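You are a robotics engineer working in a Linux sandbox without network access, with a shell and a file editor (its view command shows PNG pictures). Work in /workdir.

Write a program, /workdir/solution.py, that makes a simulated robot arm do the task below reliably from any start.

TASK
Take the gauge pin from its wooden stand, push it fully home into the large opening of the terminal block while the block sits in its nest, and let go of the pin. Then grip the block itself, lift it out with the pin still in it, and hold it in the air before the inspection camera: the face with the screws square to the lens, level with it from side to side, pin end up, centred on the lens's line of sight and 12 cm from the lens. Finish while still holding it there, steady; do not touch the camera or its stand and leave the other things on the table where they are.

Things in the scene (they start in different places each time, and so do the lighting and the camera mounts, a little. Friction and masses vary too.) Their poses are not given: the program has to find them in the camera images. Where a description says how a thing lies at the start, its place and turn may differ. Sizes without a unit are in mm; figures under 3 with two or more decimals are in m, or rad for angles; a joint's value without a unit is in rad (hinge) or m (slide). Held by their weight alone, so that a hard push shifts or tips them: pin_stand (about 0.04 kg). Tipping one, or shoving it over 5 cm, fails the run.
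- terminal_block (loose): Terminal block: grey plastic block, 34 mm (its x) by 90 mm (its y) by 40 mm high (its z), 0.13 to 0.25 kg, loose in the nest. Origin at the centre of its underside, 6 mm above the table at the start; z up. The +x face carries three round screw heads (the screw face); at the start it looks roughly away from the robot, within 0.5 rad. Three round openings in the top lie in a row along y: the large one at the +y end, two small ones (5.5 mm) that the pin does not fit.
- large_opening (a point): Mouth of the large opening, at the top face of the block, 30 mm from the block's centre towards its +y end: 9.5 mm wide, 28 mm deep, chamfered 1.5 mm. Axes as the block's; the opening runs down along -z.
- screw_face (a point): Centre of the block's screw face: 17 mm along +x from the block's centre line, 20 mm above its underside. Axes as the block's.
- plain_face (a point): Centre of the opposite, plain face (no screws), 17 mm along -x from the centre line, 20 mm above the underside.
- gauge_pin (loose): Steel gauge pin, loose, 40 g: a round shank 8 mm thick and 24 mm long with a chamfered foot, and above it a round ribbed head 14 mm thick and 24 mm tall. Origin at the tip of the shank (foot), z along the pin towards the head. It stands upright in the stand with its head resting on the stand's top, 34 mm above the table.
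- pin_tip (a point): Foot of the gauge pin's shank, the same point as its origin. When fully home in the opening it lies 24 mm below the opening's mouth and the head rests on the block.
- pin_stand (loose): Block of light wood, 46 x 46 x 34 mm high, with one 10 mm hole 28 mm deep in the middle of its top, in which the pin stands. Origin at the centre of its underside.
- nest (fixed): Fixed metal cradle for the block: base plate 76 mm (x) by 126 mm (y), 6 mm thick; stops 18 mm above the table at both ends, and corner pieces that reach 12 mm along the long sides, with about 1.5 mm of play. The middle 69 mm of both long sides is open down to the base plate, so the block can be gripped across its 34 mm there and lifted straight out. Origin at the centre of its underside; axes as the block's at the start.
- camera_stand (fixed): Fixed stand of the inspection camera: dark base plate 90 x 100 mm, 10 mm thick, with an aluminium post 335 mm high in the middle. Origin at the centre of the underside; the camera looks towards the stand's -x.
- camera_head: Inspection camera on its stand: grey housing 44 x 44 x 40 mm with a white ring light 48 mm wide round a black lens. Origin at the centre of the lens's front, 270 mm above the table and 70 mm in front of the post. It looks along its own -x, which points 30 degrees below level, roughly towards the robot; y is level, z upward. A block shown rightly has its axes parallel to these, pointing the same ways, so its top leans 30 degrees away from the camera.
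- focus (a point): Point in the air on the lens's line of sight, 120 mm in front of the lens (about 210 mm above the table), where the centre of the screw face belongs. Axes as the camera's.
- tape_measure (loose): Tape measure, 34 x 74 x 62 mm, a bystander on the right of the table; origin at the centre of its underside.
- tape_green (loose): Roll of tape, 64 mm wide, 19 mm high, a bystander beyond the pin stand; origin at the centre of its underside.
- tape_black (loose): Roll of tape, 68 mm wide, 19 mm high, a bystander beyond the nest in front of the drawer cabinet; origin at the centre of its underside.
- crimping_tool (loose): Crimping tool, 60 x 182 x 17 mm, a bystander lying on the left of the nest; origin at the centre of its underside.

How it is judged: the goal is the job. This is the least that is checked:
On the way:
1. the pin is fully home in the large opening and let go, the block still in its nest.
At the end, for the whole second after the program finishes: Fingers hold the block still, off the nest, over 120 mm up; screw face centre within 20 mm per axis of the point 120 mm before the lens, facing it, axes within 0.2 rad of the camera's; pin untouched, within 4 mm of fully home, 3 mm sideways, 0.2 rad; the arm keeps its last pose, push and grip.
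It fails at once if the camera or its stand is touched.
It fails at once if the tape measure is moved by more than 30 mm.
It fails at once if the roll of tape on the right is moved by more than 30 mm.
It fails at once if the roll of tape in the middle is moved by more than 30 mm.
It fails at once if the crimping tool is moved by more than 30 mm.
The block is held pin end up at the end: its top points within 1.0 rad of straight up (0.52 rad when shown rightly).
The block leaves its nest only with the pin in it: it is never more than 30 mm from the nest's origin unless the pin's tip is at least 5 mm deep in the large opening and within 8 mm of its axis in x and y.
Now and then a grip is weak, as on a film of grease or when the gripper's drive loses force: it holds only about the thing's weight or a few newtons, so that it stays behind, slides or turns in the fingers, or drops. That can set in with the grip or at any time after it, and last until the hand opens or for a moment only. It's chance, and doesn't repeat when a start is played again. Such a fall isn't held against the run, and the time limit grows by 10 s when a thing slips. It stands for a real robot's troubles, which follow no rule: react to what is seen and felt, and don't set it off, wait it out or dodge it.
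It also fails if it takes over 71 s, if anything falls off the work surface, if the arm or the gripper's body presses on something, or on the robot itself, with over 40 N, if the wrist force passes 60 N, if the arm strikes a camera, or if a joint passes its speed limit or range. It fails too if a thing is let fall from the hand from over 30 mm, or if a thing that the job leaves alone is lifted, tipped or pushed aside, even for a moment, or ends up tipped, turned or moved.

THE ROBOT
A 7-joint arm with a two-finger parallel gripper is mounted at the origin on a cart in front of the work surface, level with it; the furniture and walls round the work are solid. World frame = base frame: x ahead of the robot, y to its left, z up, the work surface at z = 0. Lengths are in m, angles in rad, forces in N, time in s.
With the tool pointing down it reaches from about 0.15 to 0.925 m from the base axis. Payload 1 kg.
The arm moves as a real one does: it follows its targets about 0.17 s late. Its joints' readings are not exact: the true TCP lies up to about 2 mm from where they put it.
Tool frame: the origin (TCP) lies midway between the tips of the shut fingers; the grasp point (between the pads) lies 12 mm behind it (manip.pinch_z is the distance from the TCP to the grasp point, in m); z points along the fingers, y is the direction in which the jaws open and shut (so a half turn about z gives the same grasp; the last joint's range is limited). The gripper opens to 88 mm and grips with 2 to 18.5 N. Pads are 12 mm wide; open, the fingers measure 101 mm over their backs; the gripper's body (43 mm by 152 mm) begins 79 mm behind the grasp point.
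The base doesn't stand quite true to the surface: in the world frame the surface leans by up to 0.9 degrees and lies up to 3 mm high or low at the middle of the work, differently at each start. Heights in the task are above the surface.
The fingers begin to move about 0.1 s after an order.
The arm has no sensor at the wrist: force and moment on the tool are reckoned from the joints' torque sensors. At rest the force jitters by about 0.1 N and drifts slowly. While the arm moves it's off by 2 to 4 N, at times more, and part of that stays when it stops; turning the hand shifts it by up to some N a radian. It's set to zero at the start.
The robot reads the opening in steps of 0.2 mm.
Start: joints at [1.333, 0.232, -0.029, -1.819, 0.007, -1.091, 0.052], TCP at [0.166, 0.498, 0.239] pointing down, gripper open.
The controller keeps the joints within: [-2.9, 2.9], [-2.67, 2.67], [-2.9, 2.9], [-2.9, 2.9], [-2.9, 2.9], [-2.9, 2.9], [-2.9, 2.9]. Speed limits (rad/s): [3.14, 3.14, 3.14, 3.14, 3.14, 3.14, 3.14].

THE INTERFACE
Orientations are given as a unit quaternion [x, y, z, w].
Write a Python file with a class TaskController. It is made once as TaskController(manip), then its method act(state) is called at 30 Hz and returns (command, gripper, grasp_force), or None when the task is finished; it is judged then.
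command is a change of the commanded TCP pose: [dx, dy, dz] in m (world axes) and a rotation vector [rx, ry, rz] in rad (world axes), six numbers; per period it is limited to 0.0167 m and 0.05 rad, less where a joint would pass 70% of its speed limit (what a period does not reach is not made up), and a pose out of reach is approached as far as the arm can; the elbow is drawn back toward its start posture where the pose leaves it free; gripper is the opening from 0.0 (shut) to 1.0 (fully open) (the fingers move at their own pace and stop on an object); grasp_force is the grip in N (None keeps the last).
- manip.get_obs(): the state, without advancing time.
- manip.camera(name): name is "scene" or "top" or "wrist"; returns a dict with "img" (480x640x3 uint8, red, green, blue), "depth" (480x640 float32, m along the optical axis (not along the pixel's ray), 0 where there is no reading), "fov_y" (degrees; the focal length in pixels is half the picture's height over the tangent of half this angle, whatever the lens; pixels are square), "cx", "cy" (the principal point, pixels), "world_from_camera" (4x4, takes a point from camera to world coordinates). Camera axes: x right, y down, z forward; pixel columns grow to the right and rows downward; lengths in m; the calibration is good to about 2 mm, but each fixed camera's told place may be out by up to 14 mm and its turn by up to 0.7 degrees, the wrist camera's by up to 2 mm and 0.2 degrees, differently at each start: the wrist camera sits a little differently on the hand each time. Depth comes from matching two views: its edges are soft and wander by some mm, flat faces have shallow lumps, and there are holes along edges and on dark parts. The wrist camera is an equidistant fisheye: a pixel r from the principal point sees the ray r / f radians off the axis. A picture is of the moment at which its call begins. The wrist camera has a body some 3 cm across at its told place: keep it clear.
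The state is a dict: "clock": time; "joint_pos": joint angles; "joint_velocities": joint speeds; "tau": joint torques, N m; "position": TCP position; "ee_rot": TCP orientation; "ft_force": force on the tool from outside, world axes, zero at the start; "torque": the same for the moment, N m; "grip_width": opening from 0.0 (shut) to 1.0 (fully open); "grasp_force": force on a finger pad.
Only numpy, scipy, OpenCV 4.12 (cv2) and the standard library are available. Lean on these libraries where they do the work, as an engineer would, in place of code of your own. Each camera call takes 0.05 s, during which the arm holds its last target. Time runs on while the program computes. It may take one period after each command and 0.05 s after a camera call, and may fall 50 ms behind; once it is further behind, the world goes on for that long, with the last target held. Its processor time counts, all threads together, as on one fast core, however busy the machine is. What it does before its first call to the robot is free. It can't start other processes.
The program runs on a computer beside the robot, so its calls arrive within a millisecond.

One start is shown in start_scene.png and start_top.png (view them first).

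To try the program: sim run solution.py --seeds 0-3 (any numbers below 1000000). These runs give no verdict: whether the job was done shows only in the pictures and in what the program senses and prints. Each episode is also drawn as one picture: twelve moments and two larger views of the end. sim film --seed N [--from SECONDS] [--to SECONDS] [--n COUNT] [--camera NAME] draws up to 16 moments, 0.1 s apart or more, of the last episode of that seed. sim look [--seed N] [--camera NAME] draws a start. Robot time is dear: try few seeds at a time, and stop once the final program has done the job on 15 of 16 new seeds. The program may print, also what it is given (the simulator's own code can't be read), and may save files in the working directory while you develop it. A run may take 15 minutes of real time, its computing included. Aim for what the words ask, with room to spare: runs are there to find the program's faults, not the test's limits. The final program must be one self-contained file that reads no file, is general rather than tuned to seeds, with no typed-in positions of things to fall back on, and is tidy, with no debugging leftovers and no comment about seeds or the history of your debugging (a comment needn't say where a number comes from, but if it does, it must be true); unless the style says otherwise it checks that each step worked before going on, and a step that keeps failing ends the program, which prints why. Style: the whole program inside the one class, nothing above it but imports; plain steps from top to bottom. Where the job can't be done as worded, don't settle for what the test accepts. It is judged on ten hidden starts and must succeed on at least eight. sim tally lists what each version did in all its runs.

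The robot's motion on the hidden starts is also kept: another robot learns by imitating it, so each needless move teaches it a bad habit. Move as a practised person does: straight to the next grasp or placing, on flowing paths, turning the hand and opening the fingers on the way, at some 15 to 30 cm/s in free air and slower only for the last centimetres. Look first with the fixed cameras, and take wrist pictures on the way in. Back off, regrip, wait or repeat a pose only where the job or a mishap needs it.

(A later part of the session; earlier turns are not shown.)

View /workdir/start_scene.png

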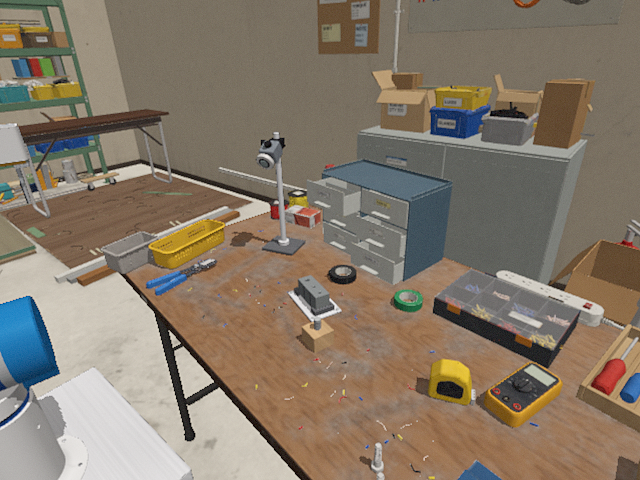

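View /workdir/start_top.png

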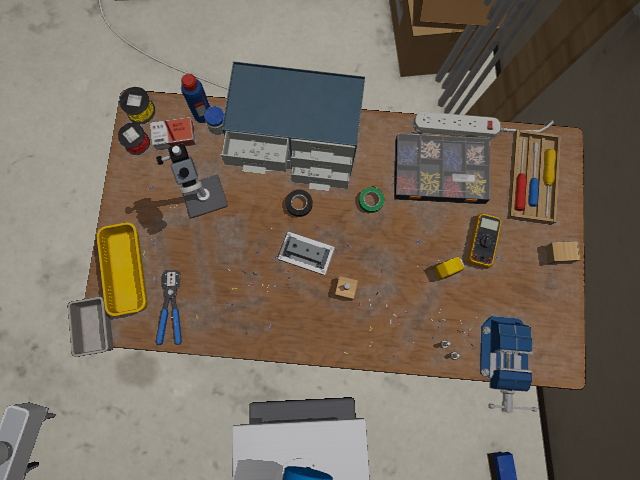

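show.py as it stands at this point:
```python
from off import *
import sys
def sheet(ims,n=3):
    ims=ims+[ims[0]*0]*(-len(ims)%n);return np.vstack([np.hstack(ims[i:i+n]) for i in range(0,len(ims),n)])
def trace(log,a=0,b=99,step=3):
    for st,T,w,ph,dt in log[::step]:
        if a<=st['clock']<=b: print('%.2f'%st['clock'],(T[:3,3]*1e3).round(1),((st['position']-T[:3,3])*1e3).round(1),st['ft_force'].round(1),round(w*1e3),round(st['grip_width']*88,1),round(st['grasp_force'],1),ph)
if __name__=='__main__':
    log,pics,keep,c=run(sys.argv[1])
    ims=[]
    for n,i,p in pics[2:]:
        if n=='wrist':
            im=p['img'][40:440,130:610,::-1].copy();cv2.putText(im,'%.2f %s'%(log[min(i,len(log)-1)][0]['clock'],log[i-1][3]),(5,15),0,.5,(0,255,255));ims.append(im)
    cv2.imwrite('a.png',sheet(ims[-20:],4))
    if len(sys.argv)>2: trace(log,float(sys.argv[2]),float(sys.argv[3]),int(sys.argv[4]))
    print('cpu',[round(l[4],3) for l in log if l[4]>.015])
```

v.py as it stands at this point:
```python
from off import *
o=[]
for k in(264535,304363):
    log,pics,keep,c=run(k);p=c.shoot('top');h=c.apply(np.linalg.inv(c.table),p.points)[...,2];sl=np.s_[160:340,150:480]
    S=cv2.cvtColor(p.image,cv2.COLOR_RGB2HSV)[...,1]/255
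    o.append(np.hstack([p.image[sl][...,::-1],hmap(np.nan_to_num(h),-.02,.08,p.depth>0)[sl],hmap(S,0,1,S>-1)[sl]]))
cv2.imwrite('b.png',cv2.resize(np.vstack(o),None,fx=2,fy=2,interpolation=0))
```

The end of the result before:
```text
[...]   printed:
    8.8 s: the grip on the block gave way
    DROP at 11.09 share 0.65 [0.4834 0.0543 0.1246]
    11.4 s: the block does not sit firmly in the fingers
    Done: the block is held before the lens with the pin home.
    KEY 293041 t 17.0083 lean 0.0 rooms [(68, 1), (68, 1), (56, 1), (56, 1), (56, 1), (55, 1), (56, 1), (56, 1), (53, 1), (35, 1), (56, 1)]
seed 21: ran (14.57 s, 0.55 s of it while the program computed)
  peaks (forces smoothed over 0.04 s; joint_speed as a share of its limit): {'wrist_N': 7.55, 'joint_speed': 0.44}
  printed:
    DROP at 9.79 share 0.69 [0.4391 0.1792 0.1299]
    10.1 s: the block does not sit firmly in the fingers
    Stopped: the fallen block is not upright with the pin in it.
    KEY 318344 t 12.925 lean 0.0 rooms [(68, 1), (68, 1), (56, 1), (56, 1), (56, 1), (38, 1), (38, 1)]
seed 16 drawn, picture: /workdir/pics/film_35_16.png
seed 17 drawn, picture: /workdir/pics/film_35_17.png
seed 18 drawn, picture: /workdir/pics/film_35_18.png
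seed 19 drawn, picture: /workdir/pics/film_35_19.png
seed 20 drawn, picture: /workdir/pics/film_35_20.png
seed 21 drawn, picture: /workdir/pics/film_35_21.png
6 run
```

```bash
cd /workdir; python3 show.py 293041 8.3 10.3 1 | cut -c1-150; echo; python3 show.py 272467 9.1 11.9 2 | cut -c1-150; cat > v.py <<'E'
from show import *
ims=[]
for k in (271009,318344,293041):
    log,pics,keep=pickle.load(open(f'data/r_{k}.pkl','rb'));W=[p for n,i,p in pics if n=='wrist' and 'find_block' in log[i-1][3]]
    ims+=[w['img'][...,::-1] for w in W[-3:]]
cv2.imwrite('a.png',sheet(ims))
E
python3 v.py
```

View /workdir/a.png

```text
8.31 [492.3 -35.   16.3] [-0.4  0.2  1.3] [-2.   0.2  0.7] 0 58.0 0.0 take_block/grasp
8.34 [492.3 -35.   16.3] [-0.3  0.2  0.9] [-1.8  0.1  0.7] 0 58.0 0.0 take_block/grasp
8.38 [492.3 -35.   16.3] [-0.2  0.2  0.7] [-1.7 -0.2  0.9] 0 56.0 0.0 take_block/grasp
8.41 [492.3 -35.   16.3] [-0.   0.2  0.6] [-1.6 -0.1  0.8] 0 51.6 0.0 take_block/grasp
8.44 [492.3 -35.   16.3] [0.1 0.2 0.6] [-1.7 -0.   0.8] 0 46.4 0.0 take_block/grasp
8.47 [492.3 -35.   16.3] [0.2 0.2 0.6] [-1.6 -0.1  0.9] 0 40.7 0.0 take_block/grasp
8.51 [492.3 -35.   16.3] [0.2 0.2 0.5] [-1.5 -0.1  0.7] 0 34.8 0.0 take_block/grasp
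8.54 [492.3 -35.   16.3] [0.2 0.3 0.5] [-1.7  0.1  1.5] 0 33.9 18.5 take_block/grasp
8.57 [492.3 -35.   16.3] [0.2 0.2 0.5] [-1.8  0.3  2.1] 0 33.9 18.5 take_block/grasp
8.61 [492.3 -35.   17. ] [ 0.2  0.2 -0.3] [-2.4  0.4  3.4] 0 33.9 18.5 show_block/follow
8.64 [492.3 -35.   18.6] [ 0.2  0.2 -1.8] [-2.8  0.6  4.9] 0 33.9 18.5 show_block/follow
8.68 [492.3 -35.   20.9] [ 0.2  0.2 -4.1] [-3.1  0.7  6.1] 0 33.9 18.5 show_block/follow
8.71 [492.3 -34.9  24. ] [ 0.3  0.1 -7.3] [-1.6  0.3  2.1] 0 33.9 18.5 show_block/follow
8.74 [492.3 -34.9  25.6] [ 0.4  0.1 -8.8] [-1.3  0.2 -0.3] 0 33.9 8.1 show_block/brake
8.78 [492.3 -34.9  24.8] [ 0.   0.1 -7.7] [-0.9  0.1 -0.3] 0 33.9 6.5 put_block_back/press_down/descend/follow
8.81 [492.3 -35.   23.6] [-0.5  0.2 -5.4] [-0.9  0.  -0.5] 0 33.9 6.2 put_block_back/press_down/descend/follow
8.84 [492.3 -35.   22.2] [-1.   0.2 -2.7] [-1.2  0.1 -1.7] 0 33.9 18.5 put_block_back/press_down/descend/follow
8.88 [492.3 -35.   20.9] [-1.3  0.2 -0. ] [-1.7 -0.5 -1.7] 0 33.9 18.5 put_block_back/press_down/descend/follow
8.91 [492.3 -35.   19.6] [-1.1  0.2  2.3] [-1.5 -0.4 -1.6] 0 33.9 18.5 put_block_back/press_down/descend/follow
8.94 [492.3 -35.   18.3] [-1.   0.2  4. ] [-1.6 -0.6 -1.7] 0 33.9 18.5 put_block_back/press_down/descend/follow
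8.97 [492.3 -35.   17. ] [-0.9  0.2  5.3] [-1.5 -0.7 -2.2] 0 33.9 18.5 put_block_back/press_down/descend/follow
9.01 [492.3 -35.   16.3] [-0.7  0.2  6. ] [-1.7 -0.7 -1.7] 0 33.9 18.5 put_block_back/press_down/descend/follow
9.04 [492.3 -35.   16. ] [-0.2  0.2  5.9] [-1.6 -1.  -1.6] 0 33.9 18.5 put_block_back/press_down
9.07 [492.3 -35.   15.7] [0.2 0.2 5.5] [-1.5 -0.7 -1.5] 0 33.9 18.5 put_block_back/press_down
9.11 [492.3 -35.   15.4] [0.5 0.2 4.9] [-1.2 -0.3 -1.4] 0 33.9 18.5 put_block_back/press_down
9.14 [492.3 -35.   15.1] [0.6 0.2 4.2] [-1.2 -0.6 -1.7] 0 33.9 18.5 put_block_back/press_down
9.18 [492.3 -35.   15.1] [0.6 0.1 3.7] [-2.5  1.  12.6] 58 33.9 18.5 find_block/open_hand
9.21 [492.3 -35.   15.1] [0.7 0.1 3.7] [-4.9  1.5 15.3] 58 33.9 18.5 find_block/open_hand
9.24 [492.3 -35.   15.1] [0.7 0.1 3.7] [-5.4  1.7 16.7] 58 33.9 18.5 find_block/open_hand
9.28 [492.3 -35.   15.1] [1.  0.1 3.7] [-5.   1.6 16.6] 58 33.9 18.5 find_block/open_hand
9.31 [492.3 -35.   15.1] [ 1.7 -0.   3.1] [-1.  -0.   0.2] 58 36.0 0.0 find_block/open_hand
9.34 [492.3 -35.   15.1] [1.5 0.  2.5] [-1.4 -0.4  0.9] 58 40.1 0.0 find_block/open_hand
9.38 [492.7 -35.   15.7] [0.8 0.  1.2] [-1.2 -0.6  1.4] 58 45.4 0.0 take_block/grasp/descend/follow
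9.46 [493.4 -35.   16.8] [-0.5  0.1 -0.7] [-0.7 -0.4  1.5] 58 55.6 0.0 take_block/grasp/descend/follow
9.49 [494.  -35.1  16.7] [-1.2  0.1 -0.9] [-0.7 -0.2  1.5] 58 56.8 0.0 take_block/grasp/descend/follow
9.53 [494.  -35.1  16.3] [-1.2  0.1 -0.5] [-0.8 -0.1  1.6] 58 57.3 0.0 take_block/grasp/descend/follow
9.56 [494.  -35.1  16.3] [-1.2  0.  -0.5] [-0.6 -0.2  1.6] 58 57.7 0.0 take_block/grasp/wait
9.59 [494.  -35.1  16.3] [-1.2  0.  -0.6] [-0.5 -0.1  1.6] 58 57.9 0.0 take_block/grasp/wait
9.62 [494.  -35.1  16.3] [-1.2  0.  -0.6] [-0.6 -0.2  1.5] 0 57.9 0.0 take_block/grasp
9.66 [494.  -35.1  16.3] [-1.2  0.  -0.6] [-0.8 -0.2  1.3] 0 58.0 0.0 take_block/grasp
9.69 [494.  -35.1  16.3] [-1.2 -0.  -0.7] [-0.5 -0.2  1.5] 0 58.0 0.0 take_block/grasp
9.72 [494.  -35.1  16.3] [-1.2 -0.  -0.7] [-0.5 -0.2  1.4] 0 58.0 0.0 take_block/grasp
9.76 [494.  -35.1  16.3] [-1.3 -0.  -0.7] [-0.6 -0.2  1.4] 0 56.0 0.0 take_block/grasp
9.79 [494.  -35.1  16.3] [-1.2 -0.  -0.7] [-0.7 -0.2  1.5] 0 51.6 0.0 take_block/grasp
9.82 [494.  -35.1  16.3] [-1.2 -0.  -0.7] [-0.7 -0.1  1.4] 0 46.4 0.0 take_block/grasp
9.86 [494.  -35.1  16.3] [-1.1 -0.  -0.7] [-0.7 -0.1  1.5] 0 40.7 0.0 take_block/grasp
9.89 [494.  -35.1  16.3] [-0.9 -0.  -0.6] [-1.7 -0.4  1.7] 0 34.8 1.0 take_block/grasp
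9.93 [494.  -35.1  16.3] [-0.9  0.  -0.6] [-1.4 -0.3  0.1] 0 33.9 18.5 take_block/grasp
9.96 [494.  -35.1  16.3] [-0.8  0.1 -0.6] [-0.7 -0.1 -0.3] 0 33.9 18.5 take_block/grasp
9.99 [494.  -35.1  17.1] [-0.8  0.1 -1.3] [-0.8 -0.2 -0.5] 0 33.9 18.5 show_block/follow
10.03 [494.  -35.   18.6] [-0.8  0.1 -2.8] [-0.7 -0.2 -0.4] 0 33.9 18.5 show_block/follow
10.06 [494.  -35.   20.9] [-0.7  0.1 -5.1] [-0.8 -0.2 -0.5] 0 33.9 18.5 show_block/follow
10.09 [494. -35.  24.] [-0.6  0.1 -8. ] [-0.8 -0.2 -0.6] 0 33.9 18.5 show_block/follow
10.12 [494.  -34.9  27.9] [ -0.7   0.  -11.4] [-0.7 -0.1 -1. ] 0 33.9 18.5 show_block/follow
10.16 [494.  -34.9  32.6] [ -0.9  -0.  -15.3] [-1.   0.5 -1.6] 0 33.9 18.5 show_block/follow
10.19 [493.9 -34.8  37.5] [ -1.   -0.1 -18.8] [-0.6  0.6 -2.3] 0 33.9 18.5 show_block/follow
10.22 [493.9 -34.8  42.1] [ -1.   -0.1 -21.3] [-0.3  0.1 -2.1] 0 33.9 18.5 show_block/follow
10.26 [493.9 -34.7  46.2] [ -0.9  -0.1 -22.8] [-0.6 -0.2 -2. ] 0 33.9 18.5 show_block/follow
10.29 [493.9 -34.7  49.9] [ -0.8  -0.1 -23.1] [-0.9  0.1 -2.6] 0 33.9 18.5 show_block/follow
cpu [0.253, 0.018, 0.027, 0.021, 0.022, 0.015, 0.032, 0.036, 0.025, 0.023, 0.08, 0.043, 0.028, 0.04, 0.287, 0.038, 0.032, 0.03]

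9.15 [546.1 -35.   15.5] [0.3 0.6 1. ] [ 0.1  1.1 -0.6] 0 46.4 0.0 take_block/grasp
9.22 [546.1 -35.   15.5] [0.4 0.6 1. ] [-0.8  1.2 -0.4] 0 34.8 0.9 take_block/grasp
9.28 [546.1 -35.   15.5] [0.5 0.6 0.9] [-0.6  1.1  0.9] 0 33.9 18.5 take_block/grasp
9.35 [546.1 -35.   17.9] [ 0.5  0.6 -1.4] [-1.2  1.4  2.7] 0 33.9 18.5 show_block/follow
9.42 [546.1 -35.1  23.3] [ 0.5  0.6 -6.8] [-1.2  1.5  3.4] 0 33.9 18.5 show_block/follow
9.48 [546.  -35.1  31.8] [  0.1   0.7 -15.1] [-0.   1.3 -3. ] 0 33.9 18.5 show_block/follow
9.55 [546.  -35.2  41.9] [ -1.4   0.9 -22.8] [ 0.2  1.4 -3.5] 0 33.9 18.5 show_block/follow
9.62 [545.9 -35.3  50.4] [ -1.6   0.7 -25.4] [ 1.5  0.8 -3. ] 0 33.9 18.5 show_block/follow
9.68 [545.5 -33.7  57.7] [ -1.4  -0.6 -24.2] [ 0.3  1.3 -2.8] 0 33.9 18.5 show_block/follow
9.80 [544.6 -29.8  64.6] [  1.   -4.7 -15.4] [ 1.1  0.5 -1.2] 0 35.4 0.0 show_block/brake
9.87 [544.4 -28.8  66.1] [  2.   -5.5 -10.2] [ 1.1  0.9 -0.9] 0 36.1 0.0 show_block/brake
9.93 [544.9 -31.   65.6] [ 1.8 -2.1 -4. ] [ 1.8 -0.1 -1.3] 0 36.3 0.0 put_block_back/follow
10.00 [545.6 -34.   61.7] [1.  2.7 3.6] [ 1.3  0.1 -1.1] 0 34.2 0.0 put_block_back/follow
10.07 [545.7 -34.4  60.5] [0.6 3.7 5.9] [ 1.7  0.5 -1.6] 58 24.8 0.0 find_block/open_hand
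10.13 [545.7 -34.4  60.5] [0.5 3.1 5.1] [ 1.8  0.5 -1.4] 58 13.2 0.0 find_block/open_hand
10.20 [545.7 -34.4  60.5] [0.6 2.  3.5] [ 1.4  0.4 -1.3] 58 9.4 0.0 find_block/open_hand
10.27 [545.7 -34.4  60.5] [0.4 1.3 2.2] [ 0.7 -0.3 -1.3] 58 18.8 0.0 find_block/open_hand
10.33 [545.7 -34.4  60.5] [0.3 1.  1.5] [ 0.4 -0.2 -1.4] 58 30.4 0.0 find_block/open_hand
10.40 [545.7 -34.4  60.5] [0.2 0.8 1.1] [ 0.4 -0.1 -1.3] 58 42.7 0.0 find_block/open_hand
10.52 [546.1 -34.6  58.3] [-0.2  0.9  3.2] [ 0.4  0.2 -1.1] 58 56.5 0.0 take_block/grasp/descend/follow
10.58 [546.5 -34.8  52.9] [-0.5  1.   8.4] [ 0.3  0.2 -1.2] 58 57.7 0.0 take_block/grasp/descend/follow
10.65 [546.9 -35.   44.4] [-0.5  1.  15.8] [ 0.5  0.3 -0.5] 58 57.9 0.0 take_block/grasp/descend/follow
10.72 [547.1 -35.   35.3] [-0.3  0.8 21.6] [ 0.4  1.  -0.7] 58 58.0 0.0 take_block/grasp/descend/follow
10.78 [547.2 -35.   27.8] [-0.2  0.5 23. ] [-0.4  1.5 -1.1] 58 58.0 0.0 take_block/grasp/descend/follow
10.85 [547.3 -34.9  22. ] [-0.2  0.3 20.9] [ 0.5  1.7 -1.5] 58 58.0 0.0 take_block/grasp/descend/follow
10.92 [547.3 -34.9  17.9] [ 0.   0.3 17. ] [ 0.   1.  -0.5] 58 58.0 0.0 take_block/grasp/descend/follow
10.98 [547.3 -34.9  15.5] [-0.1  0.3 12.4] [ 0.3  0.6 -0.5] 58 58.0 0.0 take_block/grasp/descend/follow
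11.05 [547.3 -34.9  15.4] [-0.3  0.3  7. ] [ 1.4  0.2 -0.5] 58 58.0 0.0 take_block/grasp/wait
11.12 [547.3 -34.9  15.4] [-0.3  0.4  3.4] [ 0.3 -0.2 -0.6] 0 58.0 0.0 take_block/grasp
11.18 [547.3 -34.9  15.4] [-0.2  0.4  1.7] [ 0.4  0.1 -0.5] 0 58.0 0.0 take_block/grasp
11.25 [547.3 -34.9  15.4] [0.  0.4 1.2] [ 0.3  0.1 -0.3] 0 56.0 0.0 take_block/grasp
11.32 [547.3 -34.9  15.4] [0.3 0.5 1.1] [ 0.5  0.1 -0.2] 0 46.4 0.0 take_block/grasp
11.38 [547.3 -34.9  15.4] [0.4 0.5 1.1] [ 0.5  0.4 -0.3] 0 34.8 0.0 take_block/grasp
11.45 [547.3 -34.9  15.4] [0.4 0.4 1.1] [0.4 0.4 0.5] 0 33.9 18.5 take_block/grasp
11.52 [547.3 -34.9  17.7] [ 0.4  0.5 -1.3] [-0.1  0.5  1.4] 0 33.9 18.5 show_block/follow
11.58 [547.3 -34.9  23.2] [ 0.4  0.5 -6.7] [-0.3  0.6  2.3] 0 33.9 18.5 show_block/follow
11.65 [547.2 -35.   31.7] [  0.    0.7 -15.1] [ 0.7  0.4 -3. ] 0 33.9 18.5 show_block/follow
11.72 [547.2 -35.1  41.8] [ -1.3   0.8 -22.9] [ 0.6  0.5 -3.5] 0 33.9 18.5 show_block/follow
11.78 [547.1 -35.2  50.2] [ -2.6   1.  -25.8] [ 1.1  0.5 -3.6] 0 33.9 18.5 show_block/follow
11.85 [546.7 -33.6  57.6] [ -1.9  -0.5 -24.6] [ 0.9  0.5 -2.5] 0 33.9 18.5 show_block/follow
cpu [0.261, 0.017, 0.018, 0.019, 0.017, 0.019, 0.032, 0.026, 0.03, 0.034, 0.058, 0.04, 0.022, 0.02]
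```

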